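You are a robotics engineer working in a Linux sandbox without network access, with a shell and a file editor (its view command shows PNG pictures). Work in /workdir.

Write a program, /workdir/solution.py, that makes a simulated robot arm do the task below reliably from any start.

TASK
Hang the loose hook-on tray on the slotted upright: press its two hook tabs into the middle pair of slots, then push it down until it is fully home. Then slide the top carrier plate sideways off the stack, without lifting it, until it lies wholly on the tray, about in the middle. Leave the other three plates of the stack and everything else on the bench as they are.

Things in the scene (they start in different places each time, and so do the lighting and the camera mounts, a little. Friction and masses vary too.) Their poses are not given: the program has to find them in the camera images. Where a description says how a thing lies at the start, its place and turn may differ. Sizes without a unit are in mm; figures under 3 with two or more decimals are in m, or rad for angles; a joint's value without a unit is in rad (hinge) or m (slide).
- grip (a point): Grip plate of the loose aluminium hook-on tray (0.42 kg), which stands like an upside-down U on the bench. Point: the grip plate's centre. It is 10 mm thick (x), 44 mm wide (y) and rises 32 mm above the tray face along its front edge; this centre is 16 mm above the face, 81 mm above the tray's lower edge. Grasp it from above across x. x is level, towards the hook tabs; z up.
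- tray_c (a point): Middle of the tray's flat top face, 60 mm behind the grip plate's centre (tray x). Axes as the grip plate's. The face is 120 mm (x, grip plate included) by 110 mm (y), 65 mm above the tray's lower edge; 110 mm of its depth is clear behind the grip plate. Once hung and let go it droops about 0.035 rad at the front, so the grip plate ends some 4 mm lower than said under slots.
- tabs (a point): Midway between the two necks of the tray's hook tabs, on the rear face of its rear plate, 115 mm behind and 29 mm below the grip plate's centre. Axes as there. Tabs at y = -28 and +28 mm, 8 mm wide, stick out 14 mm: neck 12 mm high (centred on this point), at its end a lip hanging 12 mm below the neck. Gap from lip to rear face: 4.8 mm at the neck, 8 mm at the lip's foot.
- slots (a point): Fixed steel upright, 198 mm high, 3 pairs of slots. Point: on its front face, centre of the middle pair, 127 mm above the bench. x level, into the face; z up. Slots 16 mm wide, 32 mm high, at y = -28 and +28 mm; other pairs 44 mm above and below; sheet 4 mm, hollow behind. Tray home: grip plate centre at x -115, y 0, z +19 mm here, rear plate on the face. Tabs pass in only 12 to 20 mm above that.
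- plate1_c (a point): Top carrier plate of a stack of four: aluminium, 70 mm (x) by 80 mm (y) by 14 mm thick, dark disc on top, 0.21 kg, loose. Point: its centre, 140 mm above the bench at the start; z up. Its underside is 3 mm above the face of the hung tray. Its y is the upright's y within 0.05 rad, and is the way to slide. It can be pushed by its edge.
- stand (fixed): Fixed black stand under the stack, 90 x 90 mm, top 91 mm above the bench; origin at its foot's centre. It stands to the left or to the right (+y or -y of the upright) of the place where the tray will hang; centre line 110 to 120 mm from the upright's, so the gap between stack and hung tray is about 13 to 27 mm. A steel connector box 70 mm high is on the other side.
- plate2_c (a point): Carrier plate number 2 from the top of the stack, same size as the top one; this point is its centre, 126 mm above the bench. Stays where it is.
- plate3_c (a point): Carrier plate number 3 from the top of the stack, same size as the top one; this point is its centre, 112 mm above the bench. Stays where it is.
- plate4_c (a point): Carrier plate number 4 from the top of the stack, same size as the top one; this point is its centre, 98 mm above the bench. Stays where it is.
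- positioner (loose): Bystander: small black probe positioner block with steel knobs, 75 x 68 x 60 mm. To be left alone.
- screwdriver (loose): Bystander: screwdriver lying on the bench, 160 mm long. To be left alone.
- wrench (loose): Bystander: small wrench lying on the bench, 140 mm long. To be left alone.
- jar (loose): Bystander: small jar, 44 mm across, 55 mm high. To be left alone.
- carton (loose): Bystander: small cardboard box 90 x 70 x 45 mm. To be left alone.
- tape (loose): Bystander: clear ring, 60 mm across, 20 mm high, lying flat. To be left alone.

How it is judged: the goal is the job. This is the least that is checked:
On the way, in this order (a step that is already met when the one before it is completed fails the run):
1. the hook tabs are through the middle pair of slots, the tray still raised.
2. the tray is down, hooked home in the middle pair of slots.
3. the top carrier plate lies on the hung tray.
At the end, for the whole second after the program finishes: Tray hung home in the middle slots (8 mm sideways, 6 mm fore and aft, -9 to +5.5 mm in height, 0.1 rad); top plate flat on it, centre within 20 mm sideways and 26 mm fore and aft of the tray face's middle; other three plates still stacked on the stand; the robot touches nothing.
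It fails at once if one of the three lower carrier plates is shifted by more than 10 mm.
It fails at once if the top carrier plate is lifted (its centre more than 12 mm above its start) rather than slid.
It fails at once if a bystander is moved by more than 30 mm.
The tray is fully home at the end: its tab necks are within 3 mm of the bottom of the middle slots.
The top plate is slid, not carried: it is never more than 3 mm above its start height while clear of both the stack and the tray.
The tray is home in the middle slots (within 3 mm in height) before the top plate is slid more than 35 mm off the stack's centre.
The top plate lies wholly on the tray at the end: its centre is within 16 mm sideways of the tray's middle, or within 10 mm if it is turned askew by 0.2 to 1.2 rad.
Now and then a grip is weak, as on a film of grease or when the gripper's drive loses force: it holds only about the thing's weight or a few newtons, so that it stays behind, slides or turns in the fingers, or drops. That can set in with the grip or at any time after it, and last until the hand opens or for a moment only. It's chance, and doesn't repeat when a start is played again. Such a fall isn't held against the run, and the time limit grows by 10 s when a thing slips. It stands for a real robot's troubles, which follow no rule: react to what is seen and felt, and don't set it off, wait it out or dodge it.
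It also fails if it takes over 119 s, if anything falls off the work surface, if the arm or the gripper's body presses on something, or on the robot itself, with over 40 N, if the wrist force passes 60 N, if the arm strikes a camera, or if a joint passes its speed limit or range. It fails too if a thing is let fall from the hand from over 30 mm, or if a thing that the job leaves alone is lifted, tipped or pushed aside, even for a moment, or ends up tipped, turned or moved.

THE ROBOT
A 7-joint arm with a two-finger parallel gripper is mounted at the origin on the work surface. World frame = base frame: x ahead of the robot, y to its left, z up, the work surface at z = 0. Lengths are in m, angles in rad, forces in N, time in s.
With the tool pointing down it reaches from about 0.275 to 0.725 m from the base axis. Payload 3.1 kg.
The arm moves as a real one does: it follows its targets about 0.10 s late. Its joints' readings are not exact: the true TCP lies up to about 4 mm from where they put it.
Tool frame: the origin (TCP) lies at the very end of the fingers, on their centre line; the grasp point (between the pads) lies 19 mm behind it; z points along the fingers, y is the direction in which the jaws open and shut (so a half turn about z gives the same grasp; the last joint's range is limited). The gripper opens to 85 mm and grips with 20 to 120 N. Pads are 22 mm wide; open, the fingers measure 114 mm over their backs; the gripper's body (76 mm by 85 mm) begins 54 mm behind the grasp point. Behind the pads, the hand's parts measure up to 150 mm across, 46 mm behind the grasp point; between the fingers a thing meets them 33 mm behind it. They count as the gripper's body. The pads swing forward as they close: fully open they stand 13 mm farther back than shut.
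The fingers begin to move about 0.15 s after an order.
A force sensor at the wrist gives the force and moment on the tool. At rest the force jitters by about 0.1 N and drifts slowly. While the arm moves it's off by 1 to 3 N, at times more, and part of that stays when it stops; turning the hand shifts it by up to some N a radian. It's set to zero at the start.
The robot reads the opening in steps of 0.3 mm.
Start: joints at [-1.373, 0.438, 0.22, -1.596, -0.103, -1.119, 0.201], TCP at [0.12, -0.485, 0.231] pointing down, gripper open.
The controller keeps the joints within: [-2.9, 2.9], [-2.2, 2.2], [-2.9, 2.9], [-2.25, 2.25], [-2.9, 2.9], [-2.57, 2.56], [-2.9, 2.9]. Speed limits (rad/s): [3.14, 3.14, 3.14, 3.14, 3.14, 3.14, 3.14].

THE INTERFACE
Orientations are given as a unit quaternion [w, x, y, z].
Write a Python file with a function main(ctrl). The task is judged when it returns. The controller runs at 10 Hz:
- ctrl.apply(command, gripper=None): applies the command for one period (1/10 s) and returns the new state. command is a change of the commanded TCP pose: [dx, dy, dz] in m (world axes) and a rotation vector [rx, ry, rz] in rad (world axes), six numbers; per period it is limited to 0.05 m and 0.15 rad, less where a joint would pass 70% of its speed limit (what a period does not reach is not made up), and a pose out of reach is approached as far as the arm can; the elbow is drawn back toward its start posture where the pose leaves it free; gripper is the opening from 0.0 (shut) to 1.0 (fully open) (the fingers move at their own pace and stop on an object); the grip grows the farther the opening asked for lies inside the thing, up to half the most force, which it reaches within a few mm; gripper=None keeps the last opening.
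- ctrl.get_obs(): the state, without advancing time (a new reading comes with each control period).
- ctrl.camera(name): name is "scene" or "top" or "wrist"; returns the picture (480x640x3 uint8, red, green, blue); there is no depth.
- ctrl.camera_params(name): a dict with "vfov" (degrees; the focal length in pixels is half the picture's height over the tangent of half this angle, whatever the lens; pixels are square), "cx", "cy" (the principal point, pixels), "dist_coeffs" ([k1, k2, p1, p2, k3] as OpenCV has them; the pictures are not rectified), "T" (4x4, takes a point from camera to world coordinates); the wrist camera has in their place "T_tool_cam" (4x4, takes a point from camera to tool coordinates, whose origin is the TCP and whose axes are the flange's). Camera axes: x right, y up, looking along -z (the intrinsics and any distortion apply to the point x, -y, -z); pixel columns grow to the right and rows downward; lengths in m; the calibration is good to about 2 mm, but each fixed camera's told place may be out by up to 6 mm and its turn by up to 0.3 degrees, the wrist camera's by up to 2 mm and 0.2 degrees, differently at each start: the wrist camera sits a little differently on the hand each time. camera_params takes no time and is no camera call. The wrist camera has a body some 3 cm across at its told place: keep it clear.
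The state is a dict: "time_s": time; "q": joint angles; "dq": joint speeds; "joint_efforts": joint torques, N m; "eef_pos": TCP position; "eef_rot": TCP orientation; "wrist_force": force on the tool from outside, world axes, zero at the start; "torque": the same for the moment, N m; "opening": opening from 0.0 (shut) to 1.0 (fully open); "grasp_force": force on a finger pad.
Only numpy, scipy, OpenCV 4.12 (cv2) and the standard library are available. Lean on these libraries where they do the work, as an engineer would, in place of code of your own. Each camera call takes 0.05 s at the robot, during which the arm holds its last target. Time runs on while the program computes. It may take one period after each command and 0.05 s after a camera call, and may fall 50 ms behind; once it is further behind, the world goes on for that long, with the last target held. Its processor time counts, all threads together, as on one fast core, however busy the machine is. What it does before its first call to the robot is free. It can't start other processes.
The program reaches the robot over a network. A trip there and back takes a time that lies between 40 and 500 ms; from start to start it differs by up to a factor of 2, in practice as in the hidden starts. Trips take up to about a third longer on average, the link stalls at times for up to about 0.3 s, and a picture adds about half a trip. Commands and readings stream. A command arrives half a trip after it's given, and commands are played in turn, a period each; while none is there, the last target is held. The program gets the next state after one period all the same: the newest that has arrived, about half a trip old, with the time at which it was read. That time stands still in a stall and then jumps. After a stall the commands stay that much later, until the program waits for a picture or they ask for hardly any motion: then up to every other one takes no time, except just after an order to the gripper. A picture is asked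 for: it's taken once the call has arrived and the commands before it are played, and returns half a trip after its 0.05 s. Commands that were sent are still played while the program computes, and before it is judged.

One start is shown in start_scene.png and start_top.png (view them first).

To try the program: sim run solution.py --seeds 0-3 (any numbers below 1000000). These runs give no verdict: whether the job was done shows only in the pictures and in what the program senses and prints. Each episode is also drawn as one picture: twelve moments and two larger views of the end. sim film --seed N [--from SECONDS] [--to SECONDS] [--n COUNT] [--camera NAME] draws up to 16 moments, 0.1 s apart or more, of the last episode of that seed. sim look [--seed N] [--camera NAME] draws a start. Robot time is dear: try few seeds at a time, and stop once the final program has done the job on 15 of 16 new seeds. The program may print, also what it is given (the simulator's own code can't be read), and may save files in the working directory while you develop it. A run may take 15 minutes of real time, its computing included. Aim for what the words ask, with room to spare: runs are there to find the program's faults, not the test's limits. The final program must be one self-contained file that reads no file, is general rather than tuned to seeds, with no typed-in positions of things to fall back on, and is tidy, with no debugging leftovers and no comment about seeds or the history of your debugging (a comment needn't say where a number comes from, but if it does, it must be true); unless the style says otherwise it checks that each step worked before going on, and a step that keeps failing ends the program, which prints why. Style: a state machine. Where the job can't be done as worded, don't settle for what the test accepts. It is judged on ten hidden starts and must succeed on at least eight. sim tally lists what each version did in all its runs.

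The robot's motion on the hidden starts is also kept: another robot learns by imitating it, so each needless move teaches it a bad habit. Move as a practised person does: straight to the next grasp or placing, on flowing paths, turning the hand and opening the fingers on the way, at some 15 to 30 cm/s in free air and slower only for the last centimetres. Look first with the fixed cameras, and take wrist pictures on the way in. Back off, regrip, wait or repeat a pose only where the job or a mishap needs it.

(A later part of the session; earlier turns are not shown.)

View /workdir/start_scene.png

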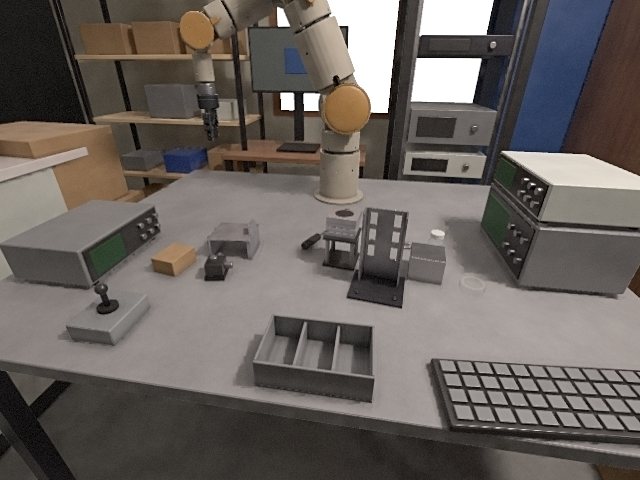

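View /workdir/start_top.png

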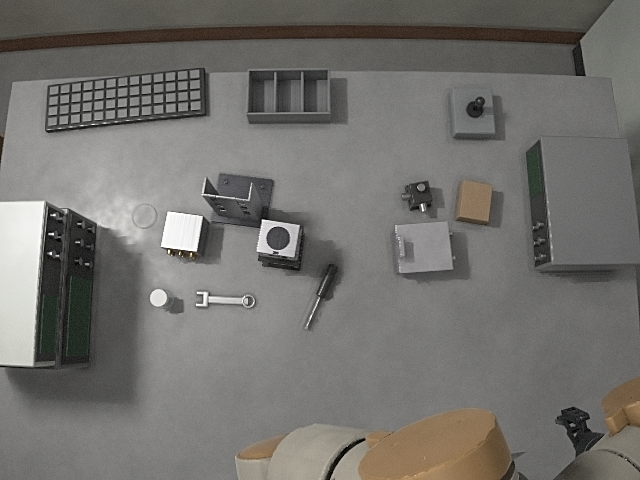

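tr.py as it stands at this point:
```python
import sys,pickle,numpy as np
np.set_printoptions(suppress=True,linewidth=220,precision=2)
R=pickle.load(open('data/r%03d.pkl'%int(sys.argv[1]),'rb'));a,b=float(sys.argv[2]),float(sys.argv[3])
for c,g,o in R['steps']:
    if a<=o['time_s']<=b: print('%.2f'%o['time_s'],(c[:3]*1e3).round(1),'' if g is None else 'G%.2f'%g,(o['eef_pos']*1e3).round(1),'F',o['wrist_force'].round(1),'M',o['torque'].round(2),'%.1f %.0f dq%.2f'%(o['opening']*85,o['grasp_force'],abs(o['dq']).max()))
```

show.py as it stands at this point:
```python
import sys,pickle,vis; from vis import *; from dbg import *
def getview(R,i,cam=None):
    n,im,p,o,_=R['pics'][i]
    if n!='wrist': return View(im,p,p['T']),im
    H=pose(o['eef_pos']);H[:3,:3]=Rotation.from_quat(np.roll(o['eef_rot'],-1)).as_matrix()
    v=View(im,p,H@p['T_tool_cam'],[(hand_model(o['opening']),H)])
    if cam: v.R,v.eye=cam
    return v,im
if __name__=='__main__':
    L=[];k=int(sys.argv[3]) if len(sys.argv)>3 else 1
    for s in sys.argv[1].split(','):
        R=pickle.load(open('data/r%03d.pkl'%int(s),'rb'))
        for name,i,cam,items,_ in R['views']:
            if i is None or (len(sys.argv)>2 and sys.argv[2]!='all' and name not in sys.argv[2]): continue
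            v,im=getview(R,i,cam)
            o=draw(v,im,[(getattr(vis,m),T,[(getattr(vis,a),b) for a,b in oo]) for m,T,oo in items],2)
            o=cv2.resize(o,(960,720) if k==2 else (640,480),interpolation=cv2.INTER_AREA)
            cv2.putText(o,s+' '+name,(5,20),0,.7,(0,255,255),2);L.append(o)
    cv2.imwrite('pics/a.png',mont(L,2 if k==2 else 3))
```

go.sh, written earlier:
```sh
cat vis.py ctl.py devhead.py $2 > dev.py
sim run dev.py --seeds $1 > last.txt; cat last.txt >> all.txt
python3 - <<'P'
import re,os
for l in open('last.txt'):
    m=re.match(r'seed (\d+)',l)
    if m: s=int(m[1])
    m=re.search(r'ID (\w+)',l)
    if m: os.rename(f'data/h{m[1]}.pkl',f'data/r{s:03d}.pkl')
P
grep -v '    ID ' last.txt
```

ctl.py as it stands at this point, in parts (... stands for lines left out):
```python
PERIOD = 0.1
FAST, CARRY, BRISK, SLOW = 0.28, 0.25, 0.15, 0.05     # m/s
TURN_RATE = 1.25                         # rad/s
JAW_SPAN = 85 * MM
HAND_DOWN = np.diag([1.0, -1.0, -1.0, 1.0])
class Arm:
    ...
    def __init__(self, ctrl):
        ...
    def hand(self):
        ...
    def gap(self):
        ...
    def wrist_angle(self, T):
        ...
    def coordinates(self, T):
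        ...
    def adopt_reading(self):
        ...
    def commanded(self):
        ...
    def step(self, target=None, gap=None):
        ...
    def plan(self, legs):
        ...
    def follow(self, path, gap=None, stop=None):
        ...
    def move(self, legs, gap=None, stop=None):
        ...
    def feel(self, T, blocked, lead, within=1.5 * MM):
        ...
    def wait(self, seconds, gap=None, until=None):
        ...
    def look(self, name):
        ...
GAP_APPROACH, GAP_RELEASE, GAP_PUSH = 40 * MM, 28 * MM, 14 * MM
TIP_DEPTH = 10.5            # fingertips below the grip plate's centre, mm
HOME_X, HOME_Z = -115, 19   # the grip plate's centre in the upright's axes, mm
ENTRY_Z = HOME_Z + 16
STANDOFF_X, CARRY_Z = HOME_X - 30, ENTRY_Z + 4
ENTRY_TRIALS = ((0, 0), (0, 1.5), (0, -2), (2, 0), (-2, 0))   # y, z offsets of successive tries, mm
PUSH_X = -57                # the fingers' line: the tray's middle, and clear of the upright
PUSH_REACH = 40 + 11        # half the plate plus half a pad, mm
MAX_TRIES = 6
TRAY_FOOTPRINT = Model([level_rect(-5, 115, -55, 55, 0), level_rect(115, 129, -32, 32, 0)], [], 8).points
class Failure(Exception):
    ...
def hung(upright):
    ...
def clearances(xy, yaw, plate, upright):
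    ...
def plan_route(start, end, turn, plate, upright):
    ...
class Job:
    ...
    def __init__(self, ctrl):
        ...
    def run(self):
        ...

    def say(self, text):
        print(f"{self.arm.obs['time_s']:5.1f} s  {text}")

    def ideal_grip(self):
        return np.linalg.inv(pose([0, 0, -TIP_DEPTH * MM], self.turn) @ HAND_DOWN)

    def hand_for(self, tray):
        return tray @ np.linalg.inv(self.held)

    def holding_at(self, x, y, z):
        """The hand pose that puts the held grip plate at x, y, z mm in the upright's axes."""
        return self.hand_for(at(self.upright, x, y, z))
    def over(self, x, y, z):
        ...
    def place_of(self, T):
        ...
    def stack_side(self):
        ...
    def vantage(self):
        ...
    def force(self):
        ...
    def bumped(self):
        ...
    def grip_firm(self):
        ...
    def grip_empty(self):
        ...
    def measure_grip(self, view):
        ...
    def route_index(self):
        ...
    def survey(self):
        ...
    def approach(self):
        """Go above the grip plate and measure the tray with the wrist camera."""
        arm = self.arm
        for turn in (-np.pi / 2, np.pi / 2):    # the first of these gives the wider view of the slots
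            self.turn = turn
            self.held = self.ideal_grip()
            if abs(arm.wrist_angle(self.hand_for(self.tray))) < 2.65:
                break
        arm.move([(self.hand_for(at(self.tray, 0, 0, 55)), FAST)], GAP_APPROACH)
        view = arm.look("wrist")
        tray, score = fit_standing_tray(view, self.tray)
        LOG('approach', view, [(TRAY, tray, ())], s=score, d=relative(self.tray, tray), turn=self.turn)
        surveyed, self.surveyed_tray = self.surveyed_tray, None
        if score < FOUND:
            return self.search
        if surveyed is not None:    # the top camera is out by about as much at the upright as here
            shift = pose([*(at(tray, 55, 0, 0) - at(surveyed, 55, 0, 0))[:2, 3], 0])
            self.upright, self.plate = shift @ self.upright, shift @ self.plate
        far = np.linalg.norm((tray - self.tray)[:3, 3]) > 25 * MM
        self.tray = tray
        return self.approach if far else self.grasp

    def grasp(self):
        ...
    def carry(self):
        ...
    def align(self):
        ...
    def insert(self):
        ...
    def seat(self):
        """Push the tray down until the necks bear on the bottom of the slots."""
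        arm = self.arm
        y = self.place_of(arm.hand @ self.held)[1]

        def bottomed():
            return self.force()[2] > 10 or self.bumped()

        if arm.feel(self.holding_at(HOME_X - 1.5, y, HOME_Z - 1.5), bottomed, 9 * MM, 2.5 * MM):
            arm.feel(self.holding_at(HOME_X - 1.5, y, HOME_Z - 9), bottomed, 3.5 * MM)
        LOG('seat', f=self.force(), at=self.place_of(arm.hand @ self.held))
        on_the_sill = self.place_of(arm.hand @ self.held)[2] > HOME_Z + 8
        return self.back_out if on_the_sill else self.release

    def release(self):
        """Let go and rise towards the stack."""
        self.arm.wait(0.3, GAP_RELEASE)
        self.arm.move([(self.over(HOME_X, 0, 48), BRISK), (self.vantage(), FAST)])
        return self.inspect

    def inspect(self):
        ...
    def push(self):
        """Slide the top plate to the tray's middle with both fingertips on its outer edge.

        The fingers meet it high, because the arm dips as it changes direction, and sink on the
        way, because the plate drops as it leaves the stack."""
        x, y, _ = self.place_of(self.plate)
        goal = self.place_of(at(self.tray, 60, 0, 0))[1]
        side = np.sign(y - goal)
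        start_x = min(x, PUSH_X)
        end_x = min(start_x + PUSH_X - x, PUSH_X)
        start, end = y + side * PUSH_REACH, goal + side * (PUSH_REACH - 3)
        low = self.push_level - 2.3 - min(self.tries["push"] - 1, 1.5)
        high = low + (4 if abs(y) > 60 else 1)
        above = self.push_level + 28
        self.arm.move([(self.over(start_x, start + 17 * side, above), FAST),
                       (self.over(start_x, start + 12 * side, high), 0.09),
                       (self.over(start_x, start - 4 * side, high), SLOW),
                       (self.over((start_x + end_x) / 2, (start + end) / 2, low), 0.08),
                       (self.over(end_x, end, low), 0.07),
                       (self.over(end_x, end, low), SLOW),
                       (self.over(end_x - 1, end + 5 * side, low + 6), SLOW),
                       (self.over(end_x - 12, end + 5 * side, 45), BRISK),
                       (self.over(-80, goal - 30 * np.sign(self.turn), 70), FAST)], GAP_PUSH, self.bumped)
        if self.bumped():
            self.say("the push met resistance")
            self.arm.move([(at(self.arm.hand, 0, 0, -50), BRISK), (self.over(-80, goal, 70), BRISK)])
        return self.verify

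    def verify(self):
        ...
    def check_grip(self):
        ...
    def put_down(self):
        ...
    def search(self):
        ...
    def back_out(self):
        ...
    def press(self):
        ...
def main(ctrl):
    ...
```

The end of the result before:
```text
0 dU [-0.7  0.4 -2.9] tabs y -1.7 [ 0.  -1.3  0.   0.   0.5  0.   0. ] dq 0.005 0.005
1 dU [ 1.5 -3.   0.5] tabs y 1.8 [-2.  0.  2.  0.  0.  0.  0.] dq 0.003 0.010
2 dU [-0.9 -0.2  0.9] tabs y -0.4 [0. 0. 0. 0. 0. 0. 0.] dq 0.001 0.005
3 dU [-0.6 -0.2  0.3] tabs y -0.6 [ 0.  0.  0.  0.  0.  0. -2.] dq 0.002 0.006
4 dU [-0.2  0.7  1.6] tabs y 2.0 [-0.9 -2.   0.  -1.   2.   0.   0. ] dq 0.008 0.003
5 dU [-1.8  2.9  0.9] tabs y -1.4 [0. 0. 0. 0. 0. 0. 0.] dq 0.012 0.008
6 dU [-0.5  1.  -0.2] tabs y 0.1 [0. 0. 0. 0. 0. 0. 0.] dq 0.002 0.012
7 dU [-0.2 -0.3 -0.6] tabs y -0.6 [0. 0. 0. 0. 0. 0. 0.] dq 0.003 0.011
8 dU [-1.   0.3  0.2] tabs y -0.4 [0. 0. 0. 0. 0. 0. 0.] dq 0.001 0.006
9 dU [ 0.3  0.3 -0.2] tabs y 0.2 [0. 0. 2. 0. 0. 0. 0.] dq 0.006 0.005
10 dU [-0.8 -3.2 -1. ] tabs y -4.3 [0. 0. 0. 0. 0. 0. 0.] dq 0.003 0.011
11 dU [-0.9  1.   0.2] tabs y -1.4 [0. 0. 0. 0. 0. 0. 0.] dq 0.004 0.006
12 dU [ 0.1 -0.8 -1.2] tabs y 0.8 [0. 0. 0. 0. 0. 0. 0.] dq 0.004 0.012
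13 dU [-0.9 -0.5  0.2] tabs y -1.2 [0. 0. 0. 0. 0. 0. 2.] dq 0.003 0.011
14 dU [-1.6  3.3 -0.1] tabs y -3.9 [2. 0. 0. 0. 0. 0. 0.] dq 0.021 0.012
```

```bash
cd /workdir; python3 - <<'E'
s=open('ctl.py').read()
a=s.index("        for turn in (-np.pi / 2, np.pi / 2):");b=s.index("        arm.move([(self.hand_for(at(self.tray, 0, 0, 55))")
s=s[:a]+'''        self.turn = min((-np.pi / 2, np.pi / 2), key=self.turning_cost)
        self.held = self.ideal_grip()
'''+s[b:]
s=s.replace('''    def hand_for(self, tray):''','''    def turning_cost(self, turn):
        """Radians that the hand must turn to fetch and hang the tray, gripped this way round."""
        gripping, hanging = (at(T, x, 0, 0, turn) @ HAND_DOWN for T, x in ((self.tray, 0), (self.upright, HOME_X)))
        yaws = [self.arm.target[3], self.arm.coordinates(gripping)[3], self.arm.coordinates(hanging)[3]]
        near_limit = abs(self.arm.wrist_angle(gripping)) > 2.65
        narrow_view = turn > 0      # the wrist camera sits off centre and then sees less of the slots
        return np.abs(np.diff(yaws)).sum() + 100 * near_limit + 1.0 * narrow_view

    def hand_for(self, tray):''',1)
s=s.replace("self.force()[2] > 10 or","self.force()[2] > 9 or").replace("bottomed, 3.5 * MM)","bottomed, 3 * MM)")
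s=s.replace('''        """Let go and rise towards the stack."""
        self.arm.wait(0.3, GAP_RELEASE)''','''        """Ease off, let go and rise towards the stack."""
        self.arm.step(self.arm.coordinates(self.arm.hand), GAP_RELEASE)
        self.arm.wait(0.2)''')
s=s.replace('''                       (self.over(end_x, end, low), SLOW),
                       (self.over(end_x - 1, end + 5 * side, low + 6), SLOW),
                       (self.over(end_x - 12, end + 5 * side, 45), BRISK),''','''                       (self.over(end_x, end + 7 * side, low + 3), 0.04),
                       (self.over(end_x - 12, end + 7 * side, 45), BRISK),''').replace("(PUSH_REACH - 3)","(PUSH_REACH - 4)")
open('ctl.py','w').write(s)
E
cat > f_drop.py <<'E'

# dev only: emulate a fault, chosen by the start's camera pose
_ap=_W.apply; _S={'n':None,'done':False}
def _apply(s,cmd,g=None):
    mode,k=_S['mode']
    if g==0.0 and _S['n'] is None: _S['n']=0
    if _S['n'] is not None and not _S['done']:
        if g is not None and g>0.2: _S['done']=True
        else:
            if _S['n']>0 or np.abs(cmd[:3]).max()>1e-3: _S['n']+=1
            if _S['n']==k: g={'drop':0.2,'weak':0.114,'blip':0.114}[mode];print('FAULT',mode,k)
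            if _S['n']==k+4 and mode!='weak': g=0.0
    return _ap(s,cmd,g)
_W.apply=_apply
_m2=main
def main(ctrl):
    x=round(ctrl.camera_params('top')['T'][0,3],3)
    _S['mode']={.334:('drop',22),.328:('weak',2),.326:('drop',24),.341:('weak',16)}[x]
    _m2(ctrl)
E
(bash go.sh 0,2,3,5 f_drop.py || true) | cut -c1-220
```

```text
seed 0: ran (30.56 s, 1.2 s of it while the program computed)
  peaks (forces smoothed over 0.04 s; joint_speed as a share of its limit): {'wrist_N': 17.18, 'joint_speed': 0.48}
  printed:
      0.0 s  survey
         survey tray=[ 453.3 -339.4   81. ][-0.     0.     0.692] U=[584.6 159.4 127. ][-0.     0.    -0.192] P=[ -54.9 -108.4   13. ][ 0.    -0.     0.011] s=[0.621 0.696]
      0.9 s  approach
         approach s=0.723 d=[-0.3  1.2 -0.6][ 0.   -0.    0.01] turn=-1.571
      4.1 s  grasp
         route pen=-0.0 enough=0.013 n=103
      5.7 s  carry
    FAULT drop 22
      8.4 s  check_grip
      9.2 s  put_down
      9.2 s  search
         search s=0.747 tray=[296.4  68.   81.4][0.    0.    0.478]
     10.6 s  approach
         approach s=0.753 d=[-3.9  0.9 -0.7][0.    0.    0.002] turn=-1.571
     12.2 s  grasp
         route pen=-0.0 enough=0.013 n=3
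     14.0 s  carry
     16.1 s  align
         held s=0.648 slip=[ 0.8 -2.6  1.5][0.002 0.008 0.003] gap=0.009 f=58.527
         align s=0.604 d=[-1.3  4.4  1.5][ 0.002 -0.001  0.009]
     16.7 s  insert
         insert f=[ 0.145 -0.475  0.436] at=[-119.454   -0.533   35.691]
     19.1 s  seat
         seat f=[-3.906 -0.297  9.069] at=[-116.813   -0.988   16.709]
     21.9 s  release
     23.0 s  inspect
         inspect s=[0.651 0.883 0.784] dU=[-1.3 -1.  -1.9][0.002 0.001 0.003] tabs=[ -1.9   0.2 -10.4][-0.005 -0.04  -0.008] P=[ -55.5 -108.8   12. ][-0.002 -0.001  0.008] PUz=[138.209 126.68 ]
     23.7 s  the necks are seen +0.1 mm from home
     23.7 s  push
     27.7 s  verify
         verify s=[0.802 0.778] P=[ 1.4  3.2 -1.5][0.005 0.009 0.01 ] tabs=[-1.5 -1.  -9.8][-0.013 -0.051 -0.01 ]
     28.4 s  the plate is +1.4 mm (x), +3.2 mm (y) from the tray's middle, turned +0.01 rad
     28.4 s  done
seed 2: ran (33.51 s, 1.31 s of it while the program computed)
  peaks (forces smoothed over 0.04 s; joint_speed as a share of its limit): {'wrist_N': 18.46, 'joint_speed': 0.38}
  printed:
      0.0 s  survey
         survey tray=[ 390.  -342.3   81. ][0.    0.    0.898] U=[641.7 162.4 127. ][-0.    -0.    -0.156] P=[ -56.6 -113.9   13. ][ 0.     0.    -0.031] s=[0.594 0.587]
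      1.1 s  approach
         approach s=0.728 d=[-2.9  4.5 -1.5][-0.    -0.     0.007] turn=-1.571
      4.0 s  grasp
         route pen=-0.0 enough=0.013 n=58
      5.7 s  carry
    FAULT weak 2
      6.4 s  check_grip
         held s=0.708 slip=[1.1 0.3 0.5][-0.006 -0.001 -0.001] gap=0.01 f=12.289
      7.1 s  put_down
     11.6 s  approach
         approach s=0.725 d=[-0.5  1.   0.2][ 0.     0.    -0.003] turn=-1.571
     12.9 s  grasp
         route pen=-0.0 enough=0.013 n=58
     14.6 s  carry
     18.4 s  align
         held s=0.762 slip=[ 1.   0.7 -1.1][-0.007  0.006 -0.003] gap=0.009 f=58.635
         align s=0.575 d=[ 0.7  3.8 -1. ][0.002 0.002 0.005]
     19.3 s  insert
         insert f=[ 0.798 -0.521 -0.272] at=[-119.395   -0.277   35.326]
     21.8 s  seat
         seat f=[-5.803  1.231 10.553] at=[-116.854   -0.173   17.74 ]
     24.6 s  release
     25.6 s  inspect
         inspect s=[0.621 0.809 0.703] dU=[-1.3  0.  -0.3][ 0.002  0.001 -0.003] tabs=[-2.1 -0.9 -9.3][-0.006 -0.05  -0.008] P=[ -56.  -113.7   12.8][-0.002 -0.001 -0.025] PUz=[138.244 125.739]
     26.4 s  the necks are seen +0.7 mm from home
     26.4 s  push
     30.5 s  verify
         verify s=[0.753 0.687] P=[ 0.4  3.9 -2. ][0.005 0.013 0.004] tabs=[-1.4 -1.  -8.7][-0.004 -0.061 -0.007]
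     31.3 s  the plate is +0.4 mm (x), +3.9 mm (y) from the tray's middle, turned +0.00 rad
     31.3 s  done
seed 3: ran (45.97 s, 1.52 s of it while the program computed)
  peaks (forces smoothed over 0.04 s; joint_speed as a share of its limit): {'wrist_N': 36.71, 'joint_speed': 0.41}
  printed:
      0.0 s  survey
         survey tray=[ 372.9 -224.    81. ][-0.     0.     1.058] U=[648.9 157.  127. ][-0.    -0.     0.039] P=[ -49.2 -118.1   13. ][ 0.     0.    -0.019] s=[0.608 0.627]
      1.4 s  approach
         approach s=0.677 d=[ 5.9  1.1 -0.4][-0.    -0.    -0.005] turn=-1.571
      4.7 s  grasp
         route pen=-0.0 enough=0.013 n=14
      6.6 s  carry
    FAULT weak 16
      8.9 s  check_grip
         held s=0.695 slip=[1.3 0.8 0.5][-0.008  0.002  0.   ] gap=0.01 f=11.804
      9.9 s  put_down
     16.8 s  approach
         approach s=0.698 d=[ 0.3  0.3 -0.4][ 0.     0.    -0.003] turn=-1.571
     18.2 s  grasp
         route pen=-0.0 enough=0.013 n=14
     20.1 s  carry
     20.4 s  check_grip
     21.4 s  put_down
     21.4 s  search
         search s=0.75 tray=[ 372.1 -214.1   79.2][0.    0.    1.053]
     23.2 s  approach
         approach s=0.669 d=[-4.3 -1.   0.8][ 0.     0.    -0.006] turn=-1.571
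     25.0 s  grasp
         route pen=-0.0 enough=0.013 n=14
     26.9 s  carry
     29.9 s  align
         held s=0.723 slip=[1.9 0.3 7.9][0.002 0.053 0.006] gap=0.009 f=58.561
         align s=0.515 d=[2.6 4.1 0.5][ 0.002 -0.001  0.017]
     30.8 s  insert
         insert f=[-3.921  0.263  0.578] at=[-119.344   -0.276   35.128]
     33.8 s  seat
         seat f=[-15.788   0.714  13.526] at=[-118.767   -0.896   21.295]
     36.3 s  release
     37.4 s  inspect
         inspect s=[0.657 0.867 0.705] dU=[-2.  -0.3 -1.5][ 0.002  0.001 -0.   ] tabs=[ -2.1  -1.3 -10.1][-0.011 -0.041 -0.008] P=[ -53.1 -119.5   11.8][-0.002 -0.001 -0.025] PUz=[137.421 126.055]
     38.4 s  the necks are seen +0.4 mm from home
     38.4 s  push
     42.6 s  verify
         verify s=[0.866 0.615] P=[-1.3  2.6 -0.5][-0.005  0.016  0.01 ] tabs=[-0.3 -1.5 -8. ][-0.006 -0.055 -0.007]
     43.5 s  the plate is -1.3 mm (x), +2.6 mm (y) from the tray's middle, turned +0.01 rad
     43.5 s  done
seed 5: stopped at 14.15 s: the force at the wrist passed 60 N (14.15 s, 1.22 s of it while the program computed)
  peaks (forces smoothed over 0.04 s; joint_speed as a share of its limit): {'wrist_N': 67.42, 'joint_speed': 0.36}
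  printed:
      0.0 s  survey
         survey tray=[ 431.8 -401.    81. ][ 0.    -0.     1.102] U=[691.3  86.4 127. ][-0.     0.    -0.083] P=[-57.5 112.5  13. ][ 0.    -0.     0.017] s=[0.643 0.646]
      1.4 s  approach
         approach s=0.731 d=[ 1.3 -5.1 -2.4][-0.     0.     0.002] turn=-1.571
      4.5 s  grasp
         route pen=-0.0 enough=0.013 n=1
      6.3 s  carry
    FAULT drop 24
      9.5 s  check_grip
     10.4 s  put_down
     10.4 s  search
         search s=0.577 tray=[607.5 232.8  82.2][0.    0.    3.075]
     12.1 s  approach
seed 0 drawn, picture: /workdir/pics/film_44_0.png
seed 2 drawn, picture: /workdir/pics/film_44_2.png
seed 3 drawn, picture: /workdir/pics/film_44_3.png
seed 5 drawn, picture: /workdir/pics/film_44_5.png
4 run
```

```bash
cd /workdir; python3 tr.py 3 17.5 21.5 | cut -c1-110; python3 tr.py 3 25 28 | cut -c1-110; python3 show.py 0,3,5 search,approach,align
```

View /workdir/pics/a.png

View /workdir/pics/film_44_5.png

```text
18.40 [ 0.   0.1 -2.5]  [ 374.5 -218.8  123.8] F [-0.1 -0.3 -0.2] M [0.01 0.02 0.01] 40.0 0 dq0.00
18.49 [ 0.1  0.2 -7.2]  [ 374.7 -218.9  124.1] F [ 0.  -0.4  0. ] M [-0.    0.01 -0.01] 40.0 0 dq0.01
18.59 [  0.1   0.3 -11. ]  [ 374.9 -219.   124.4] F [-0.  -0.1 -0.2] M [-0.01  0.   -0.01] 40.0 0 dq0.00
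18.70 [  0.1   0.2 -11.5]  [ 374.9 -219.   124.5] F [-0.2  0.1 -0.4] M [ 0.02  0.01 -0.01] 40.0 0 dq0.00
18.81 [ 0.   0.1 -9.5]  [ 375.  -219.   124.5] F [-0.1  0.  -0.4] M [ 0.01  0.02 -0.01] 40.0 0 dq0.00
18.88 [ 0.  0. -7.]  [ 375.  -219.   124.5] F [ 0.2  0.  -0.5] M [ 0.01  0.   -0.  ] 40.0 0 dq0.00
19.01 [ 0.  0. -4.]  [ 375.9 -219.4  124.4] F [-1.3  0.3  0.2] M [ 0.03  0.11 -0.01] 40.0 0 dq0.15
19.09 [ 0.   0.  -1.3]  [ 379.8 -220.4  120.6] F [ 0.5 -0.5  0.6] M [-0.02 -0.06 -0.01] 40.0 0 dq0.26
19.20 [0. 0. 0.] G0.00 [ 377.9 -218.5  107. ] F [ 0.2  0.  -0.6] M [ 0.05  0.03 -0.01] 40.0 0 dq0.31
19.31 [0. 0. 0.]  [ 375.5 -218.3   93.5] F [-0.1 -0.2 -1.4] M [ 0.01  0.04 -0.01] 40.0 0 dq0.24
19.41 [0. 0. 0.]  [ 375.5 -219.1   84.9] F [ 0.1 -0.6 -0.1] M [ 0.  0. -0.] 40.0 0 dq0.24
19.50 [0. 0. 0.]  [ 375.4 -218.7   77.8] F [ 0.  -0.6 -0.6] M [ 0.    0.01 -0.  ] 40.0 0 dq0.17
19.61 [0. 0. 0.]  [ 375.2 -218.2   72.4] F [-0.3  0.1 -0.3] M [0.01 0.02 0.01] 40.0 0 dq0.09
19.68 [0. 0. 0.]  [ 375.3 -218.1   70.9] F [-0.2  0.2 -0.1] M [ 0.01  0.01 -0.  ] 40.0 0 dq0.04
19.80 [0. 0. 0.]  [ 375.6 -218.2   70.7] F [-0.2 -0.2 -0.1] M [0.01 0.02 0.  ] 39.5 0 dq0.01
19.88 [0. 0. 0.]  [ 375.6 -218.2   70.7] F [ 0.1  0.3 -0.3] M [0.02 0.01 0.  ] 29.3 0 dq0.00
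20.00 [0. 0. 0.]  [ 375.4 -218.5   70.8] F [-3.4 -3.7  1.2] M [-0.44  0.34  0.01] 10.7 0 dq0.03
20.11 [0. 0. 0.]  [ 375.9 -218.5   71. ] F [ 0.8 -0.2  3.9] M [ 0.14 -0.25 -0.01] 8.9 60 dq0.02
20.18 [0.  0.  3.3]  [ 375.8 -218.5   70.9] F [ 0.2 -0.3  3.5] M [ 0.16 -0.1  -0.03] 8.9 59 dq0.00
20.29 [ 0.  0. 10.]  [ 375.7 -218.4   70.9] F [-0.1 -0.1  0.3] M [ 0.08 -0.14 -0.04] 9.4 28 dq0.01
20.41 [ 0.   0.  16.7]  [ 375.5 -218.4   70.6] F [0.4 0.7 1. ] M [ 0.21 -0.2  -0.05] 9.7 14 dq0.01
20.48 [0. 0. 0.]  [ 375.4 -218.4   70.5] F [0.4 0.4 0.8] M [ 0.21 -0.18 -0.04] 9.7 14 dq0.01
21.43 [ 0.  -0.   4.7] G0.47 [ 375.  -217.8  100.5] F [-0.2  0.2 -0.3] M [ 0.01  0.01 -0.  ] 0.0 0 dq0.01
25.18 [-0.2 -0.5 -2.4]  [ 372.6 -213.5  124.7] F [-0.4  0.4 -0.3] M [ 0.02  0.01 -0.02] 40.0 0 dq0.00
25.28 [-0.5 -1.4 -7.2]  [ 372.5 -213.7  124.5] F [-0.1  0.3 -0.4] M [0.01 0.01 0.  ] 40.0 0 dq0.01
25.38 [ -0.6  -1.8 -11. ]  [ 371.9 -213.5  124. ] F [-0.   0.2 -0.3] M [0.01 0.03 0.01] 40.0 0 dq0.01
25.49 [ -0.5  -1.3 -11.5]  [ 371.8 -213.5  123.9] F [-0.   0.  -0.3] M [0.01 0.   0.01] 40.0 0 dq0.00
25.59 [-0.1 -0.4 -9.7]  [ 371.7 -213.5  123.9] F [-0.3  0.1 -0.1] M [0.01 0.01 0.  ] 40.0 0 dq0.00
25.69 [ 0.   0.  -7.4]  [ 372.  -213.7  123.7] F [-0.1 -0.2  0.5] M [ 0.01  0.02 -0.  ] 40.0 0 dq0.05
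25.77 [ 0.   0.  -4.4]  [ 372.4 -214.1  122.2] F [-0.1  0.5  0.6] M [0.03 0.02 0.01] 40.0 0 dq0.11
25.88 [ 0.   0.  -1.4]  [ 371.6 -215.3  115.7] F [-0.8  0.2 -0. ] M [ 0.02  0.01 -0.  ] 40.0 0 dq0.14
25.98 [0. 0. 0.] G0.00 [ 371.4 -217.1  106.6] F [ 0.2 -0.4 -0.5] M [ 0.   -0.02 -0.  ] 40.0 0 dq0.29
26.09 [0. 0. 0.]  [ 370.1 -218.4   93.7] F [-0.5  1.  -1.4] M [ 0.   -0.01 -0.  ] 40.0 0 dq0.29
26.18 [0. 0. 0.]  [ 369.2 -218.8   83.9] F [ 0.3  0.4 -0.3] M [ 0.01  0.01 -0.  ] 40.0 0 dq0.25
26.27 [0. 0. 0.]  [ 369.  -219.4   77.1] F [-0.2  0.1 -0.1] M [-0.01  0.01 -0.  ] 40.0 0 dq0.20
26.38 [0. 0. 0.]  [ 368.8 -220.1   71.3] F [ 0.2 -0.5 -0.4] M [ 0.    0.01 -0.  ] 40.0 0 dq0.11
26.49 [0. 0. 0.]  [ 368.9 -220.5   69. ] F [-0.1  0.1 -0.1] M [0.02 0.01 0.01] 40.0 0 dq0.03
26.58 [0. 0. 0.]  [ 369.1 -220.6   69. ] F [-0.6 -0.   0. ] M [ 0.01  0.02 -0.  ] 39.5 0 dq0.02
26.67 [0. 0. 0.]  [ 369.4 -220.1   68.9] F [-0.1 -0.1 -0.3] M [ 0.03  0.01 -0.01] 28.0 0 dq0.02
26.78 [0. 0. 0.]  [ 369.9 -219.6   69. ] F [0.8 0.9 0.4] M [ 0.2  -0.12  0.01] 10.7 1 dq0.02
26.88 [0. 0. 0.]  [ 370.  -219.7   69.2] F [ 0.3 -0.3 -0.3] M [ 0.13 -0.09  0.02] 8.9 59 dq0.06
26.98 [0.  0.  3.3]  [ 369.9 -219.6   69.2] F [ 0.5 -1.1  1.5] M [ 0.1  -0.21 -0.03] 8.9 59 dq0.00
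27.09 [ 0.  0. 10.]  [ 369.9 -219.6   69.2] F [ 0.3 -0.3  1.9] M [ 0.18 -0.25 -0.08] 8.9 59 dq0.01
27.17 [ 0.   0.  16.7]  [ 369.9 -219.6   69.1] F [0.2 0.3 7.7] M [ 0.37 -0.2  -0.11] 8.9 60 dq0.01
27.27 [ 0.  0. 20.]  [ 369.9 -219.6   69.1] F [ 0.6 -0.3  8.8] M [ 0.25 -0.24 -0.08] 8.9 60 dq0.00
27.39 [-0.2  2.9 17.7]  [ 369.9 -219.6   69.1] F [ 0.9 -0.1  8.6] M [ 0.22 -0.33 -0.09] 8.9 60 dq0.00
27.49 [-0.6 10.  12. ]  [ 369.9 -219.6   69.1] F [ 1.2 -0.7  8.2] M [ 0.11 -0.35 -0.09] 8.9 60 dq0.01
27.59 [-1.1 18.3  5.3]  [ 369.4 -219.2   69.2] F [ 2.9 -2.  -1.8] M [-0.07 -0.5  -0.07] 8.9 59 dq0.12
27.68 [-1.2 23.7  1. ]  [ 364.3 -216.9   73.2] F [-2.1  0.5 -6.1] M [-0.02  0.31  0.01] 8.9 59 dq0.35
27.78 [-1.1 25.   0. ]  [ 365.5 -217.8   90. ] F [-0.3 -1.1 -4.6] M [-0.18  0.04 -0.03] 8.9 59 dq0.46
27.88 [-0.7 25.   0. ]  [ 366.9 -217.1  107.8] F [-0.2  0.7 -5.2] M [-0.07  0.09  0.03] 8.9 59 dq0.54
27.97 [-0.2 25.   0. ]  [ 367.6 -216.5  125.6] F [ 1.2 -0.2 -4.1] M [-0.09  0.05  0.03] 8.9 59 dq0.47
```

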